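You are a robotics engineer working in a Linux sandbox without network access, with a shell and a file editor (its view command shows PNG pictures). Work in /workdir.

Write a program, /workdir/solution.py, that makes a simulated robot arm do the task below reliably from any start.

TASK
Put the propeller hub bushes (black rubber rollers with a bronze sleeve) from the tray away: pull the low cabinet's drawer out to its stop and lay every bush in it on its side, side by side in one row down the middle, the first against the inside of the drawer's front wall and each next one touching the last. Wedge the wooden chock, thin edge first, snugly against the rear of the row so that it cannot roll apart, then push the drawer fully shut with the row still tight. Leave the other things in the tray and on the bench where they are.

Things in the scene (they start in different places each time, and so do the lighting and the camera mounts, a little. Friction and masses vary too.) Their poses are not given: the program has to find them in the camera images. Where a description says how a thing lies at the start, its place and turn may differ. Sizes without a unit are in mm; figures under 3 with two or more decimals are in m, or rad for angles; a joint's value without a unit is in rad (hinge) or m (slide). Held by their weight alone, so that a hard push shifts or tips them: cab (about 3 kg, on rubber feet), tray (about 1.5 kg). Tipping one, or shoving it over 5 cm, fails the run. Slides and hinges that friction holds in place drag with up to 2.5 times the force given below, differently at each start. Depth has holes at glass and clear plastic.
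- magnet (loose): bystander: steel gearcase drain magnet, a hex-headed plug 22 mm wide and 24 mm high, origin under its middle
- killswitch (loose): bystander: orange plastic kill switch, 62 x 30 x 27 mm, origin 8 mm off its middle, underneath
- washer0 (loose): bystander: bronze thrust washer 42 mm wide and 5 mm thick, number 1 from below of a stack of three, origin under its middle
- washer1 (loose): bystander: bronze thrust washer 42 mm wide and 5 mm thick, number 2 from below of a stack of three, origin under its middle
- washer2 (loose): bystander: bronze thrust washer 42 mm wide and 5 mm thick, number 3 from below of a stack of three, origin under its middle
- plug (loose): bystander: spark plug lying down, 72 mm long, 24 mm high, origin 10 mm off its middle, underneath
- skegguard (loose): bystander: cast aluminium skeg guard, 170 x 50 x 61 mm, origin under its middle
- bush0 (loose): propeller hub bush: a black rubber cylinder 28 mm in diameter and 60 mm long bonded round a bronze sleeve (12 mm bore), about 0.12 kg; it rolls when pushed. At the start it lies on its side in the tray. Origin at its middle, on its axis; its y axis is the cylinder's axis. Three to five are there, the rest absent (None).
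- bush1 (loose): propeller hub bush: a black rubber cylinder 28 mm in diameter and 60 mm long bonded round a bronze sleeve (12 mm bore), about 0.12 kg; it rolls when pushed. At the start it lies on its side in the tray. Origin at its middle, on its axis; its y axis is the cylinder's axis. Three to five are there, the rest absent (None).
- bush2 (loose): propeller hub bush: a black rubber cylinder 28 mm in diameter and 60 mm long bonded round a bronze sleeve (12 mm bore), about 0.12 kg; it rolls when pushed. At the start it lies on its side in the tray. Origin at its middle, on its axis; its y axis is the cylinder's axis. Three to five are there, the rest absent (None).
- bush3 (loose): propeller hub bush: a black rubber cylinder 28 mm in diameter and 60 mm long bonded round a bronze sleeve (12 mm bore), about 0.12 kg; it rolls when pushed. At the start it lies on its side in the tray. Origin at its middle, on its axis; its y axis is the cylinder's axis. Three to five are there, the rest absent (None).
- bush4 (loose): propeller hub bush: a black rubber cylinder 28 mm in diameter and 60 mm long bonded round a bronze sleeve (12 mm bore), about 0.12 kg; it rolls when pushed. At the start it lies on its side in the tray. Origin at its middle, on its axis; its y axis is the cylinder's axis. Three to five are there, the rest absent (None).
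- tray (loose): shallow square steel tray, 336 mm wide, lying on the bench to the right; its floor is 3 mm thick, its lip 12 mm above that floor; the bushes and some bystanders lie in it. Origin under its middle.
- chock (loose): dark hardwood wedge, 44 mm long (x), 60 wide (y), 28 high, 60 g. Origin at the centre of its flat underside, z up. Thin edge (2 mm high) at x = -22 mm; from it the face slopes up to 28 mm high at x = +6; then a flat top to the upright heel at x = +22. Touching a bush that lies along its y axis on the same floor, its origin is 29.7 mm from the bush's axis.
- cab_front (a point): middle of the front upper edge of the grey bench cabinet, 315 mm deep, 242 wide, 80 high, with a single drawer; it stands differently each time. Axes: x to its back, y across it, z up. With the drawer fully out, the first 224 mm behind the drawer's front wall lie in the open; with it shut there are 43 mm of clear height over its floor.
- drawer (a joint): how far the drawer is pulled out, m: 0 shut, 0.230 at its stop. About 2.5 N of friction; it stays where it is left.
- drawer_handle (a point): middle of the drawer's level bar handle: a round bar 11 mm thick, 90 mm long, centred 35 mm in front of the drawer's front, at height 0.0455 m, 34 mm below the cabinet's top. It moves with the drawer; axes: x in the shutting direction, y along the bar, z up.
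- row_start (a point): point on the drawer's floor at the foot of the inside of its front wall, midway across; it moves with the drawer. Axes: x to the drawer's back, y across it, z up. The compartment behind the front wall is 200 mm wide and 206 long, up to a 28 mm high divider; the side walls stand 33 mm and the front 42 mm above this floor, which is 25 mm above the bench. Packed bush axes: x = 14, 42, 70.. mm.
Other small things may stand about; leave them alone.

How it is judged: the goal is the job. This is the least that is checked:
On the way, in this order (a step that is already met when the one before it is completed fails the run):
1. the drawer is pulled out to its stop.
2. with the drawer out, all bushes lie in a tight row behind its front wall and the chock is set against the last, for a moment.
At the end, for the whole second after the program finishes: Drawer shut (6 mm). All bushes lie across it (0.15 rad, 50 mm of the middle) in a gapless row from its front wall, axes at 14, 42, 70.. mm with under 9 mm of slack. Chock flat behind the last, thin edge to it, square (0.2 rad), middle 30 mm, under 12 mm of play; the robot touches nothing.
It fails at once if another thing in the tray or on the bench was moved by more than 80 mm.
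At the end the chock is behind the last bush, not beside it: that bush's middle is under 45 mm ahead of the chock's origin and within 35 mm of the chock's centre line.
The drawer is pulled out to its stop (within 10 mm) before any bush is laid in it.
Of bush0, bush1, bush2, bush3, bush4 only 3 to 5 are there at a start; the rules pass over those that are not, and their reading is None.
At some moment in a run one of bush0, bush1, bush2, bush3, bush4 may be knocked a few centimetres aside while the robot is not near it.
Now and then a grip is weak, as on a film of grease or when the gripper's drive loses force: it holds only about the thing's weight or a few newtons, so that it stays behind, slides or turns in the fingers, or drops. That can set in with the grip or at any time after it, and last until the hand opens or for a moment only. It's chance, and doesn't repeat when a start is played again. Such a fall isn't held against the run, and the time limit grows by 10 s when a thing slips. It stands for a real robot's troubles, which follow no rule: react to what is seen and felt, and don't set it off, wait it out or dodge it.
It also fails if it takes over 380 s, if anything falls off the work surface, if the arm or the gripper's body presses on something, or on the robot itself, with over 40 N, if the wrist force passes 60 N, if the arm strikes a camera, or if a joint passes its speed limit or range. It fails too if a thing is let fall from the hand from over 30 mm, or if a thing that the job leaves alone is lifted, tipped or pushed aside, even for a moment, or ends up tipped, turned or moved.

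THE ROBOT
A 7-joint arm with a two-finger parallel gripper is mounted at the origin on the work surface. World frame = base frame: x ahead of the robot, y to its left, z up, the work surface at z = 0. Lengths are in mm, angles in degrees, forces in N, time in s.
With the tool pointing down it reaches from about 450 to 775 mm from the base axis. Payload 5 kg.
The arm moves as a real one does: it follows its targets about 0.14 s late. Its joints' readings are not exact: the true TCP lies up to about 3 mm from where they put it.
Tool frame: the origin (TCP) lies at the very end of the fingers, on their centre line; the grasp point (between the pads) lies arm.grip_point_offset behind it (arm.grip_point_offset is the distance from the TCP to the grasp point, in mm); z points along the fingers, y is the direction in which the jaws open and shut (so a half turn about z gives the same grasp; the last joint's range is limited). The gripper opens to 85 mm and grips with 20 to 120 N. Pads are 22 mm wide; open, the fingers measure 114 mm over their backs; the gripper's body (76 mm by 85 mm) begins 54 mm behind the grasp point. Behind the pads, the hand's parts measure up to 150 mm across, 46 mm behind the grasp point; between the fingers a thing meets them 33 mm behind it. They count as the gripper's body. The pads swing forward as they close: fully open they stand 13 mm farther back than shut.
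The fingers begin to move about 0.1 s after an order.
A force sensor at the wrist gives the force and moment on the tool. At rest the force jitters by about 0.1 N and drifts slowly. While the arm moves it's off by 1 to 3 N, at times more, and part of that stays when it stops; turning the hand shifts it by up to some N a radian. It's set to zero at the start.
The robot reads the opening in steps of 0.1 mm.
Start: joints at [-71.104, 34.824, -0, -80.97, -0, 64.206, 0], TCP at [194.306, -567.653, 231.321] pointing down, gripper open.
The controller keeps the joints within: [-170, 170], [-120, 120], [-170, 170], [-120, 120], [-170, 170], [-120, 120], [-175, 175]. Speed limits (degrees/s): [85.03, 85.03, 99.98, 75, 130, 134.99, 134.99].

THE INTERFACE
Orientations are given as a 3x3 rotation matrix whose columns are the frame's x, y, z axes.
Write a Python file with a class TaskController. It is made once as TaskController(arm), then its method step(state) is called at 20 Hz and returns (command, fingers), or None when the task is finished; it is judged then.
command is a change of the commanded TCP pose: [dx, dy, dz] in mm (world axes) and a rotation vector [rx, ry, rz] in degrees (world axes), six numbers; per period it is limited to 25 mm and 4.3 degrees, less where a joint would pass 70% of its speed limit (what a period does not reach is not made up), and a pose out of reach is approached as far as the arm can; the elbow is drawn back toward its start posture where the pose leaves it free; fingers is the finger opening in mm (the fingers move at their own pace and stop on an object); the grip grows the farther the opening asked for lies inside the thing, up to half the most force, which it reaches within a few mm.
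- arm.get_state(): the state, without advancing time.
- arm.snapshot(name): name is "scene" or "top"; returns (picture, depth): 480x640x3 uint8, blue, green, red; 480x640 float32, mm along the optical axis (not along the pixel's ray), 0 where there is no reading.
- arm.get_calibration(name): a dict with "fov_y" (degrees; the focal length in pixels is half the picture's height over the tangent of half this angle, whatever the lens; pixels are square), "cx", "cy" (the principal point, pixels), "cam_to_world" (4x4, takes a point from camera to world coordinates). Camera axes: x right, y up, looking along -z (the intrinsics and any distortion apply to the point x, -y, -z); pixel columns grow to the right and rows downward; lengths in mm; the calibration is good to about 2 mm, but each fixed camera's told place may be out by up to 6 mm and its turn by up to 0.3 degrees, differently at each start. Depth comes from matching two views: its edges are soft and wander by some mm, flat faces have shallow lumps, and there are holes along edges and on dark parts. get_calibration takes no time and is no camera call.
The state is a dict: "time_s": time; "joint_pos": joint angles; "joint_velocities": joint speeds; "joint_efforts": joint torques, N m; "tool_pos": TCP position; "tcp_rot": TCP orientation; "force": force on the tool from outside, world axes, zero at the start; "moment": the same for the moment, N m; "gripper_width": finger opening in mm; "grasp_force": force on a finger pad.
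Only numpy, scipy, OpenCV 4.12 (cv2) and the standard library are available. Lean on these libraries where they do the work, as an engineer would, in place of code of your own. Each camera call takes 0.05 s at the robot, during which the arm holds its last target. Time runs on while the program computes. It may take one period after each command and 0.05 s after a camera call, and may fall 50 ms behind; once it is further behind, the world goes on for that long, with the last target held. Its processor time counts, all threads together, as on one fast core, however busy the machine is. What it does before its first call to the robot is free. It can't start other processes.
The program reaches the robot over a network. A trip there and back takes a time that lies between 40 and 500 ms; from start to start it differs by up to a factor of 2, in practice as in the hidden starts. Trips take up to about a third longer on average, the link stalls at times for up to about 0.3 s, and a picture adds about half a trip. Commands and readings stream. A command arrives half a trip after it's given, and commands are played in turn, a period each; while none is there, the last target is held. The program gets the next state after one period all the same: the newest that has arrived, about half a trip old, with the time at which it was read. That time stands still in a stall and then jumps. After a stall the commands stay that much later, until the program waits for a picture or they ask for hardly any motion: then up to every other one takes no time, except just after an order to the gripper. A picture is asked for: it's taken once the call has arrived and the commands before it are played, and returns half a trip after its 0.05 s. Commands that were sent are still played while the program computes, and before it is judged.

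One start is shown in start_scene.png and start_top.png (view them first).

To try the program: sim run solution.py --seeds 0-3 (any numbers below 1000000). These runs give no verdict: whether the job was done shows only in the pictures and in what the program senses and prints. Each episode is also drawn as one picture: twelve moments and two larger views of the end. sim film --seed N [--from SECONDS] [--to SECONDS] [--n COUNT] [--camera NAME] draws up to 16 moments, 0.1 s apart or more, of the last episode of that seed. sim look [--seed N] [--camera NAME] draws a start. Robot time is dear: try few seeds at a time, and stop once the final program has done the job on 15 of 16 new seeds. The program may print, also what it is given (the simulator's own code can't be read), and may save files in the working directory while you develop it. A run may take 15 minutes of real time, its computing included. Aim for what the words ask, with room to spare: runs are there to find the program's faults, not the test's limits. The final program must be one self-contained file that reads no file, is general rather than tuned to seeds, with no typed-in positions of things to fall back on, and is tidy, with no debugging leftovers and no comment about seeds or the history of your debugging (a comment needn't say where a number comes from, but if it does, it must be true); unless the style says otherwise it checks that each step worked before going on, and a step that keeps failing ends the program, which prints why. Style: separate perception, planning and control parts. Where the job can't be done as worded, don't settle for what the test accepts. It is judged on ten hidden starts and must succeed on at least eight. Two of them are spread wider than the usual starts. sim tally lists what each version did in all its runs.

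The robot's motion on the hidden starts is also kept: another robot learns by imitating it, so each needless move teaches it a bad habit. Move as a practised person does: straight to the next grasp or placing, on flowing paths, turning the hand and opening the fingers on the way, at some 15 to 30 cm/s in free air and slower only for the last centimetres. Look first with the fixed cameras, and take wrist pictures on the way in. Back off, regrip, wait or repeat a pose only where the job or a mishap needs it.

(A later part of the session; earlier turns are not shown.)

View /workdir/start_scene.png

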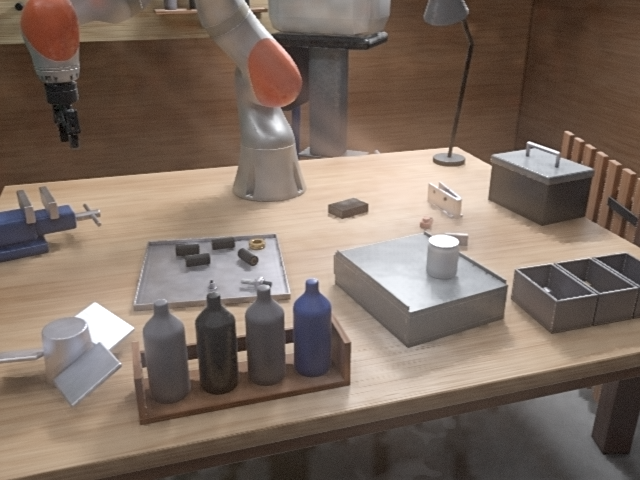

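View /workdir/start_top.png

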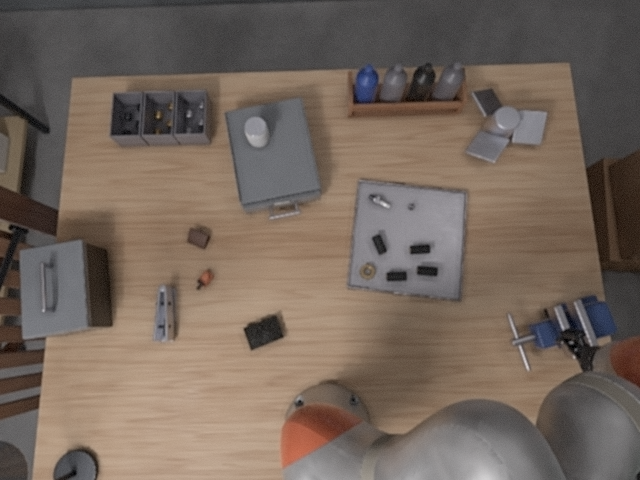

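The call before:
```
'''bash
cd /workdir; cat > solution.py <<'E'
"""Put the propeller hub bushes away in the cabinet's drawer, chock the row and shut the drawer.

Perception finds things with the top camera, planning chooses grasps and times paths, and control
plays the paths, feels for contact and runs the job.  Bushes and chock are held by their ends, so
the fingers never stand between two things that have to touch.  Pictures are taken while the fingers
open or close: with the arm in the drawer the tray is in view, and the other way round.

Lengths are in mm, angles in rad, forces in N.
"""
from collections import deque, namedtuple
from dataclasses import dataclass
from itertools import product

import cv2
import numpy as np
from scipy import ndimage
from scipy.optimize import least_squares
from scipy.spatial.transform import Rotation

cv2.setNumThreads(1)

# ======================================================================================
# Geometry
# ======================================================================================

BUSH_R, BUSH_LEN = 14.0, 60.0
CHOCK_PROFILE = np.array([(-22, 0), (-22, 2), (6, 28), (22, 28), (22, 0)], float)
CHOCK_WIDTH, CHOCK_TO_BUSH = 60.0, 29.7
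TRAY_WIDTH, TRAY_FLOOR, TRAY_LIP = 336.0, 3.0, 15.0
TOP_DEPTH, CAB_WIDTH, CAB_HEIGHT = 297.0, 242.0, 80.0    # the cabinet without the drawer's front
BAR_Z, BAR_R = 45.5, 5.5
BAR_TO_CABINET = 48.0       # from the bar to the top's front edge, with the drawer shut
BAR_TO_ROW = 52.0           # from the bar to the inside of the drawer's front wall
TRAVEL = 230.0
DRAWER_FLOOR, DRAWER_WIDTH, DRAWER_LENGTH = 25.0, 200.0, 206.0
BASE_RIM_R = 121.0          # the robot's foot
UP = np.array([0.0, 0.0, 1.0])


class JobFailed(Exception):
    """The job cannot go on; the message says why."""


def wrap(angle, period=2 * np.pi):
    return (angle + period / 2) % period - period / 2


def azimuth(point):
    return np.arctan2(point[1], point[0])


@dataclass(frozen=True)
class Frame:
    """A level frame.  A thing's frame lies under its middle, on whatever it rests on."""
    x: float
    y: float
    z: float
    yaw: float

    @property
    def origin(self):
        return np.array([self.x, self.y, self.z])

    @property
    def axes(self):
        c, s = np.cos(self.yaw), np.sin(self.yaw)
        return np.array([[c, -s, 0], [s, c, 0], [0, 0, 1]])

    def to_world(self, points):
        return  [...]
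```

        raise JobFailed("the drawer's handle is not in view")
    return -np.median(x[x < np.percentile(x, 5) + 14]) - BAR_TO_CABINET


def find_tray(view):
    grey = (cv2.blur(view.warmth, (3, 3)) < 0.055) & (abs(view.height - 15) < 25)
    for blob in blobs(opened(grey, 7), 6000):
        points = view.points[blob]
        rays = points - view.camera.pos
        frame, length, width = bounding_frame(points - rays * (points[:, 2:] - TRAY_LIP / 2) / rays[:, 2:])
        if abs(length - TRAY_WIDTH) < 30 and abs(width - TRAY_WIDTH) < 30:
            return frame
    raise JobFailed("the tray is not in view")


def fit_outline(view, shape, frame):
    """Move a dark convex shape until its outline lies on the picture's edges.

    Returns the frame and the share of the outline that found an edge."""
    camera = view.camera
    for reach in (2.0, 1.5, 1.25):
        corners = frame.to_world(shape)
        pixels = camera.project(corners)
        ring = cv2.convexHull(np.float32(pixels), returnPoints=False).ravel()
        ring = np.append(ring, ring[0])
        sides = np.diff(pixels[ring], axis=0)
        along = np.r_[0, np.cumsum(np.hypot(*sides.T))]
        stations = np.arange(0.5, along[-1], 1.0)
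        points = np.stack([np.interp(stations, along, corners[ring, i]) for i in range(3)], -1)
        side = sides[np.searchsorted(along, stations) - 1]
        normal = side[:, ::-1] * (1, -1) / np.hypot(*side.T)[:, None]
        uv = camera.project(points)

        steps = np.arange(-reach - 0.5, reach + 0.51, 0.125)
        profile = view.sample_pixels(view.grey, uv[:, None] + steps[:, None] * normal[:, None], cv2.INTER_CUBIC)
        profile = np.sqrt(profile.clip(0))
        rise = profile[:, 8:] - profile[:, :-8]
        gap, strength = steps[4:-4][rise.argmax(1)], rise.max(1)

        # Unknowns: shift in x and y, turn, and an even swelling that takes up the blur.
        moves = ((1, 0, 0), (0, 1, 0), np.cross(UP, points - frame.origin) / 30)
        design = np.stack([np.sum((camera.project(points + m) - uv) * normal, 1) for m in moves]
                          + [np.ones(len(uv))], -1)
        trust, miss = np.clip(strength / max(np.percentile(strength, 60), 0.1), 0.05, 1), np.zeros(len(uv))
        for _ in range(4):
            weight = trust / np.sqrt(1 + (miss / 0.4) ** 2)
            step = np.linalg.lstsq(design * weight[:, None], gap * weight, rcond=None)[0]
            miss = gap - design @ step
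        frame = Frame(frame.x + step[0], frame.y + step[1], frame.z, frame.yaw + step[2] / 30)
    return frame, np.mean((abs(miss) < 0.6) & (abs(gap) < 1.0) & (strength > 0.25))


def bush_templates(cell):
    """For a range of turns, kernels that reward a bush's footprint and a free border round it."""
    span = np.arange(-42, 42.1, cell)
    templates = []
    for yaw in np.radians(np.arange(-90, 90, 10)):
        x, y, _ = np.moveaxis(abs(Frame(0, 0, 0, yaw).to_local(grid(span, span, 0))), -1, 0)
        body = (x < BUSH_R - 1) & (y < BUSH_LEN / 2 - 1)
        ends = (x < BUSH_R - 1) & (abs(y - BUSH_LEN / 2 - 6) < 4)
        flanks = (abs(x - BUSH_R - 5) < 3) & (y < BUSH_LEN / 2 - 1)
        templates.append((yaw, np.float32(body / body.sum() - 0.5 * ends / ends.sum() - 0.2 * flanks / flanks.sum())))
    return templates


CELL = 3.0
BUSH_TEMPLATES = bush_templates(CELL)


def split_into_bushes(view, blob, floor):
    """The bushes that make up a dark blob, found one after the other."""
    image = np.zeros(view.grey.shape, np.float32)
    image[blob] = 1
    low, high = view.points[blob].min(0) - 12, view.points[blob].max(0) + 12
    cells = grid(np.arange(low[0], high[0], CELL), np.arange(low[1], high[1], CELL), floor + BUSH_R)
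    plan = view.sample(image, cells)
    while plan.sum() * CELL ** 2 > BUSH_R * BUSH_LEN:
        scores = np.array([cv2.filter2D(plan, -1, kernel, borderType=cv2.BORDER_CONSTANT)
                           for _, kernel in BUSH_TEMPLATES])
        turn, i, j = np.unravel_index(scores.argmax(), scores.shape)
        if scores[turn, i, j] < 0.55:
            return
        rough = Frame(*cells[i, j, :2], floor, BUSH_TEMPLATES[turn][0])
        fine, support = fit_outline(view, BUSH_SHAPE, rough)
        frame = fine if support > 0.4 and fine.distance(rough) < 7 else rough
        plan[(abs(frame.to_local(cells))[..., :2] < (BUSH_R + 1, BUSH_LEN / 2 + 4)).all(-1)] = 0
        yield frame


def fit_chock(view, blob, floor):
    """The upright chock that best explains a blob, and its misfit in height."""
    rough = bounding_frame(view.points[blob])[0]
    rows, columns = blob
    around = view.points[max(rows.min() - 8, 0):rows.max() + 9, max(columns.min() - 8, 0):columns.max() + 9]
    fits = []
    for turn in (np.pi / 2, -np.pi / 2):
        frame = rough.moved(dz=floor, turn=turn).moved(-5)
        for _ in range(2):
            frame, support = fit_outline(view, CHOCK_SHAPE, frame)
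        p = frame.to_local(around.reshape(-1, 3))
        p = p[(abs(p[:, 0] + 3) < 20) & (abs(p[:, 1]) < 24)]
        if support > 0.4 and len(p) > 50:
            miss = p[:, 2] - np.interp(p[:, 0], *CHOCK_PROFILE[1:4].T)
            fits.append((np.sqrt(np.mean(miss ** 2)), frame))
    return min(fits, key=lambda fit: fit[0], default=(np.inf, None))


class Scene:
    """What is known of the bench, kept up to date from the top camera."""

    def __init__(self, arm):
        self.arm = arm
        self.camera = Camera(arm.get_calibration("top"))
        view = self.view = View(self.camera, [arm.snapshot("top") for _ in range(3)])
        self.camera.level(view.depth)
        self.camera.pos[:2] -= find_base_offset(view)
        view.locate()
        self.bench = abs(view.height) < 5
        self.reachable = (view.points[..., 0] > 100) & (np.hypot(view.points[..., 0], view.points[..., 1]) < 900)

        self.cabinet, self.tray = find_cabinet(view), find_tray(view)
        self.drawer_out = find_bar(view, self.cabinet)
        self.row = None             # foot of the front wall's inside, once the drawer is at its stop
        self.laid = 0               # bushes in the row
        self.aligned = False        # whether the camera has been aligned with the arm on a laid bush
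        self.scenery = np.zeros(view.grey.shape, bool)
        self.chock = self._find_chock()
        self.loose = [bush for bush in self._find_bushes(self._dark()) if bush.z == TRAY_FLOOR]
        self.count = len(self.loose)
        if self.chock is None:
            raise JobFailed("the chock is not in view")
        if not 3 <= self.count <= 5:
            raise JobFailed(f"{self.count} bushes seen in the tray, where there should be three to five")
        self._map_scenery()

    def slot(self, index):
        return self.row.moved(BUSH_R * (1 + 2 * index))

    def in_drawer(self, point):
        if self.row is None:
            return False
        x, y, _ = self.row.to_local(point)
        return 0 < x < TRAVEL and abs(y) < DRAWER_WIDTH / 2

    def floor_at(self, point):
        if self.in_drawer(point):
            return DRAWER_FLOOR
        return TRAY_FLOOR if abs(self.tray.to_local(point)[:2]).max() < TRAY_WIDTH / 2 else 0.0

    def obstacles(self, but=None):
        """Points on top of everything but one loose thing."""
        bushes = [bush for bush in self.loose if bush is not but] + [self.slot(i) for i in range(self.laid)]
        tops = [self.scenery_tops, self.tray.to_world(TRAY_TOP), self.row.to_world(DRAWER_TOP)]
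        tops += [bush.to_world(BUSH_TOP) for bush in bushes]
        if self.chock is not None and self.chock is not but:
            tops.append(self.chock.to_world(CHOCK_TOP))
        return np.vstack(tops)

    def look(self):
        """Update the row and the loose bushes; what has moved is watched until it lies still."""
        for _ in range(8):
            before = self.loose
            self._update()
            if all(any(bush.distance(old) < 3 for old in before) for bush in self.loose):
                return

    def look_for_chock(self):
        self.chock = self._find_chock()

    def align(self):
        """Turn camera and map about the base so that the first bush is seen where the arm laid it.

        Returns the angle."""
        if self.aligned or self.laid != 1 or self.view.hides(self.slot(0)):
            return 0.0
        seen, support = fit_outline(self.view, BUSH_SHAPE, self.slot(0))
        if support < 0.4 or seen.distance(self.slot(0)) > 9:
            return 0.0
        angle = -self.slot(0).to_local(seen.origin)[1] / np.hypot(seen.x, seen.y)
        self.camera.swing(angle)
        self.scenery_tops = Frame(0, 0, 0, angle).to_world(self.scenery_tops)
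        self.tray, self.chock = self.tray.swung(angle), self.chock.swung(angle)
        self.loose = [bush.swung(angle) for bush in self.loose]
        self.aligned = True
        return angle

    def _update(self):
        view = self.view = View(self.camera, [self.arm.snapshot("top")])
        dark = self._dark()
        shade = np.float32(dark)
        for index in range(self.count):
            slot = self.slot(index)
            if view.hides(slot):
                break
            if not self._filled(shade, slot):
                self.laid = index
                break
            self.laid = max(self.laid, index + 1)
        for index in range(self.laid):
            dark &= ~view.outline_mask(self.slot(index).to_world(BUSH_SHAPE), 0)
        seen = [bush for bush in self._find_bushes(dark) if not view.hides(bush)]
        self.loose = (seen + [bush for bush in self.loose if view.hides(bush)])[:self.count - self.laid]

    def _filled(self, shade, slot):
        """Whether a bush lies in this place of the row, allowing for the camera's error."""
        def cover(ys):
            return self.view.sample(shade, slot.to_world(grid(range(-8, 9, 2), ys, BUSH_R))).mean()

        return cover(range(-22, 23, 2)) > 0.88 and max(cover([-46, -43, -40]), cover([40, 43, 46])) < 0.5

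    def _dark(self, level=0.6):
        """Pixels of dark things that stand clear of the bench and are no part of the scenery."""
        view = self.view
        bench_grey = np.median(view.grey[::4, ::4][(self.bench & (view.height < 10))[::4, ::4]])
        mask = (view.grey < level * bench_grey) & (view.height > 11) & (view.height < 85)
        if self.row is not None:
            floor = view.outline_mask(self.row.to_world(rim(0, TRAVEL, -100, 100, 0)), 0)
            mask &= ~floor | (view.height > DRAWER_FLOOR + 9)
        return opened(mask & self.reachable & ~self.scenery, 3) > 0

    def _find_bushes(self, dark):
        bushes = []
        for blob in blobs(dark, 100):
            floor = self.floor_at(np.median(self.view.points[blob], 0))
            rise = np.percentile(self.view.height[blob], 75) - floor
            if len(blob[0]) < 1600 and 15 < rise < 38 and np.median(self.view.warmth[blob]) < 0.06:
                bushes.extend(split_into_bushes(self.view, blob, floor))
        return bushes

    def _find_chock(self):
        brown = self._dark(0.8) & (cv2.blur(self.view.warmth, (3, 3)) > 0.035)
        fits = [fit_chock(self.view, blob, self.floor_at(np.median(self.view.points[blob], 0)))
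                for blob in blobs(opened(brown, 3), 90) if len(blob[0]) < 500]
        misfit, chock = min(fits, key=lambda fit: fit[0], default=(np.inf, None))
        return chock if misfit < 6.5 else None

    def _map_scenery(self):
        """Note everything that is to be left alone."""
        view = self.view
        height = cv2.GaussianBlur(view.height, (0, 0), 0.7)
        raised = (height > 7.5) & (height < 200) & self.reachable
        in_tray = view.outline_mask(self.tray.to_world(TRAY_TOP), 2)
        raised &= ~in_tray | (height > TRAY_FLOOR + 5.5) & ndimage.binary_erosion(in_tray, iterations=6)
        raised &= ~view.outline_mask(self.chock.to_world(CHOCK_SHAPE), 3)
        for bush in self.loose:
            raised &= ~view.outline_mask(bush.to_world(BUSH_SHAPE), 3)
        raised &= ~view.outline_mask(self.cabinet.to_world(rim(-BAR_TO_CABINET - 15, -15, -55, 55, BAR_Z)), 3)

        # Depth shrinks and flattens small things, so these are grown by a pixel or two.
        for blob in blobs(raised, 6):
            mask = np.zeros(raised.shape, np.uint8)
            mask[blob] = 1
            self.scenery |= (cv2.dilate(mask, None) if len(blob[0]) < 40 else mask) > 0
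        self.scenery_tops = view.points[self.scenery].astype(float)
        self.scenery_tops[:, 2] = np.maximum(cv2.dilate(height, np.ones((7, 7)))[self.scenery] + 4, 20)
        self.scenery = cv2.dilate(np.uint8(self.scenery), None) > 0


# ======================================================================================
# Planning
#
# A pose of the hand is six numbers: the TCP, the yaw of the tool's x axis, and the lean, a level
# vector that points where the wrist leans and is as long as the angle from upright.
# ======================================================================================

PERIOD = 0.05
SHOULDER = np.array([0.0, 0.0, 360.0])
UPPER_ARM, FOREARM, WRIST_TO_TCP = 420.0, 400.0, 299.4
WRIST_NEAR, WRIST_FAR = 417.0, 795.0        # usable distances from shoulder to wrist
WRIST_TURN = np.radians(173)
JOINT_SPEEDS = 0.58 * np.radians([85, 85, 75, 130, 135, 135])
TURN_SPEED = np.radians(78)
FREE_SPEED, UPRIGHT_SPEED, NEAR_SPEED, ACCELERATION = 280.0, 180.0, 70.0, 700.0
POSE_SCALE = np.array([1, 1, 1, 200, 300, 300.0])       # mm of path per unit of each pose number
CARRY_Z, BLEND = 105.0, 45.0
AMPLE_ROOM, LEAST_ROOM = 6.5, 1.5

Waypoint = namedtuple("Waypoint", "pose speed blend fingers", defaults=(FREE_SPEED, 0.0, None))
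# `offset` is the held thing's origin in the tool's frame; `room` is the fingers' least clearance.
Grasp = namedtuple("Grasp", "thing pose opening width offset room")


def hand_rotation(pose):
    zero = 0 * pose[..., 3]
    lean = Rotation.from_rotvec(np.stack([-pose[..., 5], pose[..., 4], zero], -1))
    yaw = Rotation.from_rotvec(np.stack([zero, zero, pose[..., 3]], -1))
    return lean * yaw * Rotation.from_rotvec([np.pi, 0, 0])


def hand_axis(pose):
    """Unit vector from the fingertips towards the wrist."""
    angle = np.linalg.norm(pose[..., 4:], axis=-1, keepdims=True)
    return np.concatenate([pose[..., 4:] * np.sinc(angle / np.pi), np.cos(angle)], -1)


def shifted(pose, shift):
    return pose + np.r_[shift, 0, 0, 0]


def within_reach(pose, outward=None):
    """The same pose, leaning as far as it takes to bring the wrist within the arm's reach."""
    pose = np.array(pose, float)
    if outward is None:
        outward = pose[..., :2] / np.linalg.norm(pose[..., :2], axis=-1, keepdims=True)
    for _ in range(4):
        span = np.linalg.norm(pose[..., :3] + WRIST_TO_TCP * hand_axis(pose) - SHOULDER, axis=-1, keepdims=True)
        pose[..., 4:] += outward * (span.clip(WRIST_NEAR, WRIST_FAR) - span) / WRIST_TO_TCP
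    return pose


def hand_pose(point, yaw, offset=(0, 0, 0), outward=None, lean=0.0):
    """The pose that brings `offset` in the tool's frame to `point`, leaning along `outward`."""
    pose = np.r_[point, yaw, (0, 0) if outward is None else outward * lean]
    for _ in range(3):
        pose = within_reach(pose, outward)
        pose[:3] = point - hand_rotation(pose).apply(offset)
    return pose


def joint_angles(poses):
    """Joints 1, 2, 4, 5, 6 and 7 along a path, with the elbow upright."""
    wrist = poses[:, :3] + WRIST_TO_TCP * hand_axis(poses) - SHOULDER
    span = np.linalg.norm(wrist, axis=1)
    bend = np.arccos(np.clip((span ** 2 - UPPER_ARM ** 2 - FOREARM ** 2) / (2 * UPPER_ARM * FOREARM), -1, 1))
    swing = np.arctan2(wrist[:, 1], wrist[:, 0])
    tip = np.arccos(wrist[:, 2] / span) - np.arctan2(FOREARM * np.sin(bend), UPPER_ARM + FOREARM * np.cos(bend))
    m = (Rotation.from_euler("ZY", np.c_[swing, tip + bend]).inv() * hand_rotation(poses)).as_matrix()
    return np.unwrap(np.c_[swing, tip, -bend, np.arctan2(m[:, 1, 2], m[:, 0, 2]), np.arccos(m[:, 2, 2].clip(-1, 1)),
                           np.arctan2(-m[:, 2, 1], m[:, 2, 0])], axis=0)


def rounded_path(start, waypoints):
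    """Closely spaced poses through the waypoints, and for each the waypoint it heads for."""
    corners = np.array([start] + [w.pose for w in waypoints])
    lengths = np.linalg.norm(np.diff(corners, axis=0) * POSE_SCALE, axis=1) + 1e-9
    pieces, legs, here = [corners[:1]], [0], corners[0]

    def add_curve(a, b, c, first_leg, second_leg):
        size = np.linalg.norm((b - a) * POSE_SCALE) + np.linalg.norm((c - b) * POSE_SCALE)
        if size > 0.01:
            t = np.linspace(0, 1, int(size / 2) + 5)[1:, None]
            pieces.append((1 - t) ** 2 * a + 2 * t * (1 - t) * b + t ** 2 * c)
            legs.extend(np.where(t[:, 0] <= 0.5, first_leg, second_leg))

    for i, waypoint in enumerate(waypoints):
        corner = entry = leave = corners[i + 1]
        if i + 1 < len(waypoints):
            left = np.linalg.norm((corner - here) * POSE_SCALE)
            ahead = lengths[i + 1] - min(waypoints[i + 1].blend, lengths[i + 1] / 2)
            entry = corner + (corners[i] - corner) * min(waypoint.blend, left) / lengths[i]
            leave = corner + (corners[i + 2] - corner) * min(waypoint.blend, ahead) / lengths[i + 1]
        add_curve(here, (here + entry) / 2, entry, i, i)
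        add_curve(entry, corner, leave, i, i + 1)
        here = leave
    return within_reach(np.vstack(pieces)), np.array(legs)


def trajectory(start, waypoints, acceleration):
    """One pose and finger order per period, as fast as speeds, joints and acceleration allow."""
    path, legs = rounded_path(start, waypoints)
    if len(path) < 3:
        return []
    delta = np.diff(path, axis=0)
    step = np.linalg.norm(delta * POSE_SCALE, axis=1) + 1e-9
    least_time = np.max([np.linalg.norm(delta[:, :3], axis=1) / np.array([w.speed for w in waypoints])[legs[1:]],
                         np.linalg.norm(delta[:, 3:], axis=1) / TURN_SPEED,
                         (abs(np.diff(joint_angles(path), axis=0)) / JOINT_SPEEDS).max(1)], 0)
    cap = step / (least_time + 1e-12)
    curvature = np.linalg.norm(np.diff(delta * POSE_SCALE / step[:, None], axis=0), axis=1) / step[1:].clip(1.0)
    speed = np.r_[0, np.min([cap[1:], cap[:-1], np.sqrt(2 * acceleration / (curvature + 1e-9))], 0), 0]
    gain = 2 * acceleration * np.r_[0, np.cumsum(step)]
    square = np.minimum.accumulate(speed ** 2 - gain) + gain
    speed = np.sqrt((np.minimum.accumulate((square + gain)[::-1])[::-1] - gain).clip(0))

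    times = np.r_[0, np.cumsum(2 * step / (speed[1:] + speed[:-1] + 1e-6))]
    ticks = np.linspace(0, times[-1], int(np.ceil(times[-1] / PERIOD)) + 1)[1:]
    index = (np.searchsorted(times, ticks) - 1).clip(0, len(step) - 1)
    elapsed, rate = ticks - times[index], (np.diff(speed) / np.diff(times))[index]
    share = ((speed[index] * elapsed + rate * elapsed ** 2 / 2) / step[index]).clip(0, 1)
    poses = path[index] + share[:, None] * delta[index]
    return [(pose, waypoints[leg].fingers) for pose, leg in zip(poses, legs[index + 1])]


def above(pose, z=CARRY_Z):
    """The pose drawn back along the hand's axis up to a height."""
    axis = hand_axis(pose)
    return shifted(pose, axis * max(z - pose[2], 0) / axis[2])


def arc(start, goal, fingers=None, slow_for=25.0):
    """Up, across and down to a pose; the fingers get their order on the way across."""
    waypoints = [Waypoint(above(start), UPRIGHT_SPEED, BLEND)] if start[2] < CARRY_Z - 1 else []
    return waypoints + [Waypoint(above(goal), FREE_SPEED, BLEND, fingers),
                        Waypoint(above(goal, goal[2] + slow_for), UPRIGHT_SPEED), Waypoint(goal, NEAR_SPEED)]


def tip_setback(opening):
    """How far behind the TCP the fingertips stand, as they swing back on opening."""
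    return 57.3 - np.sqrt(57.5 ** 2 - (opening / 2 - 5.7) ** 2)


def hand_clearance(points, opening, width):
    """Least distance from obstacle tops, given about an upright hand's TCP, to the hand, open or closed."""
    boxes = [(38, 0, 43, 70)]       # half length in x, from and to in |y|, underside
    for gap in (opening, width):
        pad, tip = gap / 2, tip_setback(gap)
        boxes += [(11.5, pad, pad + 11, tip), (14, pad, pad + 14, tip + 14), (14, pad, pad + 22, tip + 32),
                  (20, 0, pad + 33, tip + 41)]
    half, inner, outer, underside = np.array(boxes).T[..., None]
    x, y, z = abs(points[:, 0]), abs(points[:, 1]), points[:, 2]
    apart = np.array([x - half, np.maximum(inner - y, y - outer), underside - z])
    distance = np.linalg.norm(apart.clip(0), axis=0) + apart.max(0).clip(None, 0)
    return distance.min(initial=np.inf)


def plan_grasp(thing, yaw, width, ahead, obstacles):
    """A grasp from above, `ahead` of the thing's origin, adapted to keep off its neighbours."""
    nominal = Frame(thing.x, thing.y, thing.z + 1, yaw).moved(ahead)
    points = nominal.to_local(obstacles[np.hypot(*(obstacles[:, :2] - nominal.origin[:2]).T) < 95])
    points = points[(abs(points[:, 0]) < 50) & ((abs(points[:, 0]) < 28) | (points[:, 2] > 35))]
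    best = None
    for dz, dx, slack, dy in product((0, 4, 8), (0, 4, -4), (8, 6, 4, 3), (0, 1.5, -1.5, 3, -3)):
        penalty = 0.15 * dz + 0.25 * abs(dx)
        if best and min(slack - abs(dy), AMPLE_ROOM) - penalty <= best[0]:
            continue
        room = min(hand_clearance(points - (dx, dy, dz), width + 2 * slack, width), slack - abs(dy), AMPLE_ROOM)
        if not best or room - penalty > best[0]:
            best = room - penalty, room, width + 2 * slack, (dx, dy, dz)
    _, room, opening, (dx, dy, dz) = best
    centre = nominal.to_world([-ahead, dy, BUSH_R - 1])
    pose = hand_pose(centre, yaw, (-ahead - dx, 0, dz + 1 - BUSH_R))
    return Grasp(thing, pose, opening, width, np.array([-ahead - dx, 0, dz + 1 - BUSH_R]), room)


def plan_bush_grasp(scene, bush, by_ends=True):
    """By the ends, the bush stands out a little on the side that will lead in the drawer."""
    yaw = scene.row.yaw + wrap(bush.yaw + (0 if by_ends else np.pi / 2) - scene.row.yaw, np.pi)
    width, ahead = (BUSH_LEN, 2.0) if by_ends else (2 * BUSH_R, 0.0)
    return plan_grasp(bush, yaw, width, ahead, scene.obstacles(but=bush))


def in_the_way(scene, but=None):
    """The loose bushes that lie where the next one has to be laid."""
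    slot = scene.slot(scene.laid)

    def blocks(bush):
        x, y, _ = slot.to_local(bush.to_world(BUSH_TOP)).T
        return np.any((x > -BUSH_R) & (x < BUSH_R + 9) & (abs(y) < BUSH_LEN / 2 + 24))

    return [bush for bush in scene.loose if bush is not but and scene.in_drawer(bush.origin) and blocks(bush)]


def plan_bush_move(scene, pose):
    """The next grasp, and whether that bush can go straight to the row (if not, it is set aside)."""
    def effort(grasp):
        turning = abs(grasp.pose[3] - pose[3]) / TURN_SPEED
        return max(turning, np.linalg.norm(grasp.pose[:2] - pose[:2]) / FREE_SPEED) + 2 * (AMPLE_ROOM - grasp.room)

    strays = [bush for bush in scene.loose if scene.in_drawer(bush.origin)]
    grasps = [plan_bush_grasp(scene, bush) for bush in strays or scene.loose]
    roomy = [grasp for grasp in grasps if grasp.room >= LEAST_ROOM]
    direct = [grasp for grasp in roomy if not in_the_way(scene, but=grasp.thing)]
    if direct:
        return min(direct, key=lambda g: scene.row.to_local(g.thing.origin)[0] if strays else effort(g)), True
    if roomy:
        return max(roomy, key=lambda g: scene.row.to_local(g.thing.origin)[0]), False
    across = [plan_bush_grasp(scene, grasp.thing, by_ends=False) for grasp in grasps]
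    grasp = max(grasps + across, key=lambda g: g.room)
    if grasp.room < 0:
        raise JobFailed("there is no room for the fingers round any of the remaining bushes")
    return grasp, grasp.width == BUSH_LEN and not in_the_way(scene, but=grasp.thing)


def free_spot(scene, but=None):
    """The place in the tray that is farthest from everything else."""
    span = np.arange(-110, 111, 20)
    spots = scene.tray.to_world(grid(span, span, TRAY_FLOOR).reshape(-1, 3))
    spots = spots[abs(np.hypot(*spots[:, :2].T) - 590) < 160]
    tops = scene.obstacles(but)
    tops = tops[abs(scene.tray.to_local(tops)[:, :2]).max(1) < TRAY_WIDTH / 2]
    return spots[np.linalg.norm(spots[:, None, :2] - tops[:, :2], axis=-1).min(1).argmax()]


def plan_chock_grasp(scene):
    """The grasp over the chock's centre of mass, and the hand's yaw for setting it in the drawer."""
    def reachable(yaw, point):
        bearing = azimuth(point)
        turn = wrap(yaw - bearing)
        return bearing + np.clip(turn, -WRIST_TURN, WRIST_TURN), max(abs(turn) - WRIST_TURN, 0)

    options = []
    for flip, ahead in ((0, 6.0), (np.pi, -6.0)):
        pick_yaw, pick_skew = reachable(scene.chock.yaw + flip, scene.chock.origin)
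        set_yaw, set_skew = reachable(scene.row.yaw + flip, scene.slot(scene.count).origin)
        options.append((pick_skew + 2 * set_skew, abs(set_yaw - scene.row.yaw), pick_yaw, set_yaw, ahead))
    _, _, pick_yaw, set_yaw, ahead = min(options)
    return plan_grasp(scene.chock, pick_yaw, CHOCK_WIDTH, ahead, scene.obstacles(but=scene.chock)), set_yaw


def holding_pose(grasp, place, yaw, outward=None, lean=0.0):
    """The pose in which the held thing rests at a place."""
    return hand_pose(place + BUSH_R * UP, yaw, grasp.offset, outward, lean)


def viewpoints(point, pose):
    """Poses to either side of a point, from which the arm does not hide it."""
    bearing = azimuth(point)
    for side in sorted((1, -1), key=lambda s: s * (bearing + 0.15)):
        angle = np.clip(bearing + side * 0.65, -1.1, 1.1)
        yaw = angle + np.clip(pose[3] - angle, -np.pi / 2, np.pi / 2)
        yield hand_pose(np.array([520 * np.cos(angle), 520 * np.sin(angle), 170]), yaw)


# ======================================================================================
# Control
#
# Actions are generators that yield once per period.
# ======================================================================================

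CREEP_SPEED = 4.5           # with the link's delay, a faster touch would shove the cabinet
TOUCH_FORCE, BUMP_FORCE = 3.0, 9.0
SQUEEZE = 1.2               # the fingers are ordered this far inside a thing
HOOK_OPENING, HOOK_GAP, HOOK_DEPTH = 26.0, 13.5, 6.5
FINGER_HALF_WIDTH = 11.0
MAX_MISHAPS = 8


class Hand:
    """Moves the hand and keeps track of what it feels."""

    def __init__(self, state):
        self.state = state
        self.forces = deque([state["force"]] * 16, maxlen=16)
        self.fresh = True
        self.pose = np.r_[state["tool_pos"], azimuth(state["tcp_rot"][:, 0]), 0, 0]
        self.fingers = state["gripper_width"]
        self.holding = False

    def sense(self, state):
        self.fresh = state["time_s"] > self.state["time_s"]
        self.state = state
        if self.fresh:
            self.forces.append(state["force"])

    def jolt(self):
        """The change in force over the last half second, which leaves out the sensor's drift."""
        return self.forces[-1] - np.median(list(self.forces)[:-3], 0)

    def lost(self):
        """Whether the fingers have closed up on the place of the thing they held."""
        return self.holding and self.state["gripper_width"] < self.fingers + 0.3 and self.state["grasp_force"] < 1

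    def pause(self, seconds):
        for _ in range(round(seconds / PERIOD)):
            yield

    def follow(self, waypoints, acceleration=ACCELERATION, bump=BUMP_FORCE):
        """Play a path.  Returns "done", or stops early with "bumped" or "lost"."""
        played = [self.pose]
        for pose, fingers in trajectory(self.pose, waypoints, acceleration):
            self.pose = pose
            self.fingers = self.fingers if fingers is None else fingers
            played.append(pose)
            yield
            if self.lost():
                yield from self._brake(played)
                return "lost"
            if len(played) > 8 and np.linalg.norm(self.jolt()) > bump:
                yield from self._back_to_contact(played)
                return "bumped"
        return "done"

    def touch(self, direction, distance, force=TOUCH_FORCE, speed=CREEP_SPEED):
        """Creep until something resists, and stay there.  Returns whether anything did."""
        played, end = [self.pose], self.pose[:3] @ direction + distance
        while self.state["tool_pos"] @ direction < end - 1 and not self.lost() and len(played) < 200:
            if -self.jolt() @ direction > force:
                self.pose = shifted(self.pose, direction * ((self.state["tool_pos"] - self.pose[:3]) @ direction))
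                yield
                return True
            if self.fresh and self.pose[:3] @ direction < end:
                self.pose = shifted(self.pose, direction * speed * PERIOD)
            played.append(self.pose)
            yield
        return False

    def await_fingers(self):
        widths = deque(maxlen=3)
        for _ in range(30):
            yield
            if self.fresh:
                widths.append(self.state["gripper_width"])
            moved = self.state["grasp_force"] > 1 or abs(self.state["gripper_width"] - self.fingers) < 1.5
            if moved and len(widths) >= 2 and np.ptp(widths) < 0.25:
                return

    def _brake(self, played):
        velocity = played[-1] - played[-2]
        for share in (0.8, 0.6, 0.4, 0.2):
            self.pose = self.pose + share * velocity * (1, 1, velocity[2] > 0, 1, 1, 1)
            yield

    def _back_to_contact(self, played):
        """Retrace the path to just before the point at which the force was felt."""
        recent = np.array(played[-20:])
        felt = np.linalg.norm(recent[:, :3] - self.state["tool_pos"], axis=1).argmin()
        goal = recent[max(felt - 1, 0)]
        count = int(np.linalg.norm((goal - self.pose) * POSE_SCALE) / 10) + 1
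        for self.pose in np.linspace(self.pose, goal, count + 1)[1:]:
            yield
        yield from self.pause(0.5)


class Job:
    """The steps of the task, each checked before the next, and the ways out of mishaps."""

    def __init__(self, scene, hand):
        self.scene, self.hand = scene, hand
        self.mishaps = 0
        self.chocked = False

    def run(self):
        while self.scene.row is None:
            yield from self.open_drawer()
        while not self.chocked:
            if self.scene.laid < self.scene.count:
                yield from self.put_bush_away()
            else:
                yield from self.set_chock()
        yield from self.shut_drawer()
        print(f"Done: {self.scene.count} bushes laid and chocked, drawer shut.")

    def mishap(self, what):
        print(f"{self.hand.state['time_s']:.1f} s: {what}")
        self.mishaps += 1
        if self.mishaps > MAX_MISHAPS:
            raise JobFailed(f"too many mishaps, the last: {what}")

    # ---- the drawer ----

    def open_drawer(self):
        """Hook the bar loosely, so that it can slide in the fingers, and pull until the stop is felt."""
        scene, hand = self.scene, self.hand
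        cabinet, inward = scene.cabinet, scene.cabinet.axes[:, 0]
        yaw = cabinet.yaw - np.pi / 2

        def at_bar(out, lean=0.0):
            bar = cabinet.to_world([-BAR_TO_CABINET - out, 0, BAR_Z])
            return hand_pose(bar, yaw, (0, 0, -HOOK_DEPTH), inward[:2], lean)

        start = scene.drawer_out if scene.drawer_out > 6 else 0.0
        result = yield from hand.follow(arc(hand.pose, at_bar(start, -0.14), HOOK_OPENING))
        if result == "done":
            hand.fingers = HOOK_GAP
            yield from hand.pause(0.2)
            stops = np.linspace(start, max(TRAVEL - 4.5, start), 7)
            pull = [Waypoint(at_bar(out, lean), 170.0, 15.0) for out, lean in zip(stops[1:], (-0.1, -0.05, 0, 0, 0, 0))]
            result = yield from hand.follow(pull, acceleration=350.0, bump=14.0)
        if result == "done" and (yield from hand.touch(-inward, 12.0)):
            pad = hand.pose[:3] + HOOK_DEPTH * hand_axis(hand.pose)
            bar = cabinet.to_local(pad)[0] + (HOOK_GAP / 2 - BAR_R) / hand_axis(hand.pose)[2]
            if abs(bar + BAR_TO_CABINET + TRAVEL) < 8:
                scene.row = cabinet.moved(bar + BAR_TO_ROW, dz=DRAWER_FLOOR)
                hand.pose = shifted(hand.pose, inward * (HOOK_GAP / 2 - BAR_R))
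                yield
                scene.look()
                return
        self.mishap("the drawer's stop was not felt")
        yield from self.withdraw(next(viewpoints(cabinet.origin, hand.pose)))
        scene.look_at_cabinet()

    def shut_drawer(self):
        """Push on the bar with the side of the closed fingers, braking gently so that the row stays tight."""
        row, hand = self.scene.row, self.hand
        inward = row.axes[:, 0]
        yaw = row.yaw + np.pi * np.round((hand.pose[3] - row.yaw) / np.pi)
        yaw = row.yaw if abs(yaw - row.yaw) > 1 else yaw

        def at_bar(pushed):
            bar = row.to_world([pushed - BAR_TO_ROW, 0, BAR_Z - DRAWER_FLOOR])
            return hand_pose(bar, yaw, (FINGER_HALF_WIDTH + BAR_R, 0, -10), inward[:2])

        if (yield from hand.follow(arc(hand.pose, at_bar(-9), 12.0))) != "done":
            raise JobFailed("the hand met something on its way to the handle")
        pushed = 0.0
        while True:
            push = [Waypoint(at_bar(pushed + 3), 25.0)]
            push += [Waypoint(at_bar(x), 90.0, 10.0) for x in np.linspace(pushed + 3, TRAVEL - 4, 7)[1:]]
            result = yield from hand.follow(push, acceleration=130.0, bump=12.0)
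            felt = result == "bumped" or (yield from hand.touch(inward, 12.0))
            pushed = TRAVEL + (hand.pose[:3] - at_bar(TRAVEL)[:3]) @ inward
            break
        away = shifted(hand.pose, -15 * inward)
        yield from hand.follow([Waypoint(away, NEAR_SPEED, 10.0), Waypoint(above(shifted(away, -15 * inward)))],
                               bump=np.inf)
        if not felt or pushed < TRAVEL - 5:
            raise JobFailed(f"the drawer was not felt to shut, after a push of {pushed:.0f} mm")

    # ---- taking and leaving things ----

    def take(self, grasp):
        """Grip a thing, looking at the drawer while the fingers close.  Returns whether it is held."""
        hand = self.hand
        if (yield from hand.follow(arc(hand.pose, grasp.pose, grasp.opening))) != "done":
            return False
        hand.fingers = grasp.width - SQUEEZE
        yield from hand.pause(0.1)
        self.scene.look()
        yield from hand.await_fingers()
        hand.holding = -SQUEEZE + 0.3 < hand.state["gripper_width"] - grasp.width < 4
        return hand.holding

    def release(self, opening):
        """Let go, looking at the rest of the bench while the fingers open."""
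        self.hand.holding, self.hand.fingers = False, opening
        yield from self.hand.pause(0.1)
        self.scene.look()
        yield

    def lower(self, pose):
        """Carry the held thing to a pose; it may touch down a little early if it has slid in the fingers."""
        hand = self.hand
        path = arc(hand.pose, pose, slow_for=30.0)
        path[-1:] = [Waypoint(above(pose, pose[2] + 8), NEAR_SPEED), Waypoint(pose, 35.0)]
        result = yield from hand.follow(path)
        if result == "bumped" and np.linalg.norm(hand.pose[:3] - pose[:3]) < 18:
            return "done"
        return result

    def set_aside(self, grasp, place, yaw):
        hand = self.hand
        result = yield from self.lower(holding_pose(grasp, place + 3 * UP, yaw))
        if result == "bumped":
            raise JobFailed("there is no way to put down what the hand holds")
        if result == "done":
            yield from hand.touch(-UP, 7.0)
        hand.holding, hand.fingers = False, grasp.opening
        yield from hand.await_fingers()

    def withdraw(self, pose):
        start = self.hand.pose
        yield from self.hand.follow([Waypoint(above(start), UPRIGHT_SPEED, BLEND), Waypoint(pose)], bump=np.inf)

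    def find_again(self, opening=None):
        """Open the hand and move the arm aside until every bush and the chock are accounted for."""
        scene, hand = self.scene, self.hand
        hand.holding = False
        if opening:
            hand.fingers = opening
            yield from hand.pause(0.3)
        for pose in list(viewpoints(hand.pose[:3], hand.pose)):
            yield from self.withdraw(pose)
            scene.loose = []
            scene.look()
            if scene.chock is None:
                scene.look_for_chock()
            if scene.chock is not None and scene.loose or scene.chock is not None and scene.laid == scene.count:
                return
        raise JobFailed("the chock is not to be seen standing upright" if scene.chock is None
                        else "a bush is not to be seen lying within reach")

    # ---- the row ----

    def put_bush_away(self):
        scene, hand = self.scene, self.hand
        if not scene.loose:
            self.mishap("a bush is missing")
            return (yield from self.find_again())
        grasp, direct = plan_bush_move(scene, hand.pose)
        scene.loose = [bush for bush in scene.loose if bush is not grasp.thing]
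        if not (yield from self.take(grasp)):
            self.mishap("missed a bush")
            return (yield from self.find_again(grasp.opening))
        if not direct:
            self.mishap("a bush has to be set aside first")
            spot = free_spot(scene)
            yield from self.set_aside(grasp, spot, azimuth(spot))
            return (yield from self.find_again())
        if in_the_way(scene):
            self.mishap("the row has been disturbed")
            scene.loose.append(grasp.thing)
            return (yield from self.release(grasp.opening))

        sure = scene.aligned
        correction = grasp.thing.swung(scene.align()).origin - grasp.thing.origin
        offset = grasp.offset + (hand_rotation(grasp.pose).inv().apply(correction)[0], 0, 0)
        yield from self.lay_bush(grasp._replace(offset=offset), 3.5 if sure or scene.aligned else 6.0)

    def lay_bush(self, grasp, doubt):
        """Lower a bush just behind its place and move it up to the wall or the row until it touches."""
        scene, hand = self.scene, self.hand
        slot, inward = scene.slot(scene.laid), scene.row.axes[:, 0]
        lean = 0.1 if scene.laid == 0 else 0.0      # keeps the knuckles off the front wall
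        pose = holding_pose(grasp, slot.to_world([doubt + 3, 0, 1.2]), slot.yaw, inward[:2], lean)
        result = yield from self.lower(pose)
        if result == "done":
            result = yield from hand.follow([Waypoint(shifted(hand.pose, -3 * inward), 25.0)])
        if result == "bumped" and hand.pose[2] > pose[2] + 18:
            self.mishap("a bush met something on its way down")
            spot = free_spot(scene)
            yield from self.set_aside(grasp, spot, azimuth(spot))
            return (yield from self.find_again())
        if result != "lost" and (yield from hand.touch(-inward, doubt + 8)):
            scene.laid += 1
            return (yield from self.release(BUSH_LEN + 16))
        self.mishap("a bush slipped from the fingers" if hand.lost() else "a bush did not meet the row")
        yield from self.find_again(BUSH_LEN + 16)

    def set_chock(self):
        """Stand the chock on the floor behind the row and slide it in until the row resists."""
        scene, hand = self.scene, self.hand
        grasp, yaw = plan_chock_grasp(scene)
        if grasp.room < 0:
            raise JobFailed("there is no room for the fingers round the chock")
        if not (yield from self.take(grasp)):
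            self.mishap("missed the chock")
            scene.chock = None
            return (yield from self.find_again(grasp.opening))
        if scene.laid < scene.count:
            self.mishap("the row has been disturbed")
            return (yield from self.release(grasp.opening))

        scene.chock = None
        inward, seat = scene.row.axes[:, 0], scene.slot(scene.count - 1).moved(CHOCK_TO_BUSH)
        standing = holding_pose(grasp, seat.to_world([12, 0, 0]), yaw)
        result = yield from self.lower(shifted(standing, 2.5 * UP))
        if result == "done" and (yield from hand.touch(-UP, hand.pose[2] - standing[2] + 5)):
            if hand.pose[2] > standing[2] + 3.5:
                self.mishap("the chock has shifted in the fingers")
                yield from self.regrip(grasp, shifted(standing, 0.5 * UP))
            slide = shifted(hand.pose, 0.4 * UP)
            yield from hand.follow([Waypoint(slide, 25.0), Waypoint(shifted(slide, -8.5 * inward), 30.0)])
            felt = yield from hand.touch(-inward, 11.0, force=4.0)
            play = (hand.pose[:3] - standing[:3]) @ inward + 12
            self.chocked = felt and abs(play) < 7 and not hand.lost()
        if self.chocked:
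            hand.holding, hand.fingers = False, CHOCK_WIDTH + 14
            return (yield from hand.pause(0.35))
        self.mishap("the chock slipped from the fingers" if hand.lost() else "the chock did not seat")
        if not hand.lost():
            yield from hand.follow([Waypoint(shifted(hand.pose, 6 * inward + 6 * UP), NEAR_SPEED)], bump=np.inf)
            spot = free_spot(scene)
            yield from self.set_aside(grasp, spot, azimuth(spot))
        yield from self.find_again(grasp.opening)

    def regrip(self, grasp, pose):
        """Let a thing that touches the floor settle there, and grip it anew."""
        hand = self.hand
        hand.holding, hand.fingers = False, grasp.opening
        yield from hand.await_fingers()
        yield from hand.follow([Waypoint(pose, 30.0)], bump=np.inf)
        hand.fingers = grasp.width - SQUEEZE
        yield from hand.await_fingers()
        hand.holding = True


class TaskController:
    def __init__(self, arm):
        self.arm = arm
        self.hand = Hand(arm.get_state())
        self.actions = self._run()

    def _run(self):
        try:
            yield from Job(Scene(self.arm), self.hand).run()
        except JobFailed as reason:
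            print(f"Stopped: {reason}.")

    def step(self, state):
        hand = self.hand
        hand.sense(state)
        before = hand.pose
        try:
            next(self.actions)
        except StopIteration:
            return None
        turn = (hand_rotation(hand.pose) * hand_rotation(before).inv()).as_rotvec(degrees=True)
        return np.r_[hand.pose[:3] - before[:3], turn], hand.fingers
E
sed -i 's/cv2.split(cv2.blur(colour, (2, 2)) if False else colour)/cv2.split(colour)/' solution.py
cd dev; cat > t5.py <<'E'
import sys,time;sys.path.insert(0,'/workdir')
from solution import *
import solution as S
from c import load,F
class A:
    def __init__(s,d):s.d=d;s.i=0
    def get_calibration(s,n):return s.d[n+'_cal']
    def snapshot(s,n):s.i+=1;return s.d[n][s.i%3]
def draw(sc,v,pts,im,k,col):
    h=cv2.convexHull(((v.camera.project(pts)+.5)*k*16-8).astype(np.int32));cv2.polylines(im,[h],True,col,1,cv2.LINE_AA,4)
if __name__=='__main__':
  ims=[]
  for i in range(len(F)):
    d=load(i);t=time.process_time();sc=Scene(A(d));t=time.process_time()-t
    v=sc.view;sc.row=sc.cabinet.moved(-48-230+52,dz=25)
    t2=time.process_time()
    gs=[plan_bush_grasp(sc,b) for b in sc.loose];g,yaw=plan_chock_grasp(sc);t2=time.process_time()-t2
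    print(i,'t %.2f %.3f'%(t,t2),'cab %.1f %.1f %.2f'%(sc.cabinet.x,sc.cabinet.y,np.degrees(sc.cabinet.yaw)),'out %.1f'%sc.drawer_out,sc.count,[(round(x.room,1),x.opening,x.offset[[0,2]].tolist()) if x.room<6.5 or x.offset[2]!=-13 else '' for x in gs+[g]],
      'sup',[round(float(fit_outline(v,BUSH_SHAPE,b)[1]),2) for b in sc.loose],'chock %.0f %.0f %.0f'%(sc.chock.x,sc.chock.y,np.degrees(sc.chock.yaw)))
    k=3;im=d['top'][0][0].copy();im[sc.scenery]=im[sc.scenery]*.6+(0,0,100);im=cv2.resize(im,None,fx=k,fy=k,interpolation=cv2.INTER_CUBIC)
    for b in sc.loose:draw(sc,v,b.to_world(BUSH_SHAPE),im,k,(0,255,0))
    draw(sc,v,sc.chock.to_world(CHOCK_SHAPE),im,k,(0,255,0));draw(sc,v,sc.chock.to_world(patch(6,22,-30,30,28)),im,k,(0,255,255))
    draw(sc,v,sc.tray.to_world(TRAY_TOP),im,k,(255,255,0));draw(sc,v,sc.cabinet.to_world(rim(0,297,-121,121,80)),im,k,(255,255,0))
    draw(sc,v,sc.cabinet.to_world(rim(-53.5,-42.5,-45,45,45.5)),im,k,(255,255,0))
    ims.append(im[140*k:350*k,150*k:510*k])
  for j in (0,1):cv2.imwrite('../pics/%s.png'%'ab'[j],np.vstack([np.hstack(ims[i:i+2]) for i in range(6*j,6*j+6,2)]))
E
python3 t5.py | sed 's/np.float64//g'
```

```text
0 t 0.65 0.010 cab 714.7 150.2 5.68 out -0.9 4 ['', '', '', '', ''] sup [0.78, 0.73, 0.75, 0.67] chock 561 401 -24
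1 t 0.67 0.015 cab 701.1 113.7 16.51 out -1.0 5 ['', '', '', '', '', ''] sup [0.78, 0.85, 0.82, 0.79, 0.72] chock 575 389 -52
2 t 0.58 0.009 cab 686.0 126.5 8.73 out -1.4 4 ['', '', '', '', ''] sup [0.74, 0.79, 0.68, 0.6] chock 463 398 -31
3 t 0.53 0.011 cab 649.6 103.0 6.77 out 1.5 4 ['', '', '', '', ''] sup [0.75, 0.74, 0.75, 0.76] chock 573 381 34
4 t 0.52 0.009 cab 708.1 143.0 6.51 out -0.3 3 ['', '', '', ''] sup [0.76, 0.81, 0.66] chock 472 396 20
5 t 0.33 0.010 cab 602.4 81.7 12.36 out 1.0 4 ['', '', '', '', ''] sup [0.66, 0.75, 0.76, 0.72] chock 479 397 149
6 t 0.46 0.010 cab 623.9 108.2 8.38 out -0.1 5 ['', '', '', '', '', ''] sup [0.75, 0.9, 0.67, 0.79, 0.85] chock 569 400 159
7 t 0.40 0.007 cab 695.9 46.6 14.67 out -0.1 3 ['', '', '', ((6.0), 76.0, [-6.0, -13.0])] sup [0.55, 0.66, 0.8] chock 405 391 -103
8 t 0.38 0.007 cab 718.1 86.5 14.42 out -1.1 3 ['', '', '', ''] sup [0.75, 0.7, 0.63] chock 582 397 -117
9 t 0.30 0.009 cab 704.6 126.1 10.31 out -1.4 4 ['', '', '', '', ''] sup [0.78, 0.77, 0.89, 0.79] chock 577 407 166
10 t 0.28 0.009 cab 674.6 34.4 7.50 out -0.7 4 ['', '', (6.5, 76.0, [-2.0, -5.0]), '', ''] sup [0.88, 0.72, 0.75, 0.63] chock 563 387 -92
11 t 0.32 0.010 cab 629.7 140.1 5.85 out 1.3 5 ['', '', '', '', '', ''] sup [0.62, 0.87, 0.72, 0.82, 0.73] chock 446 376 23
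```

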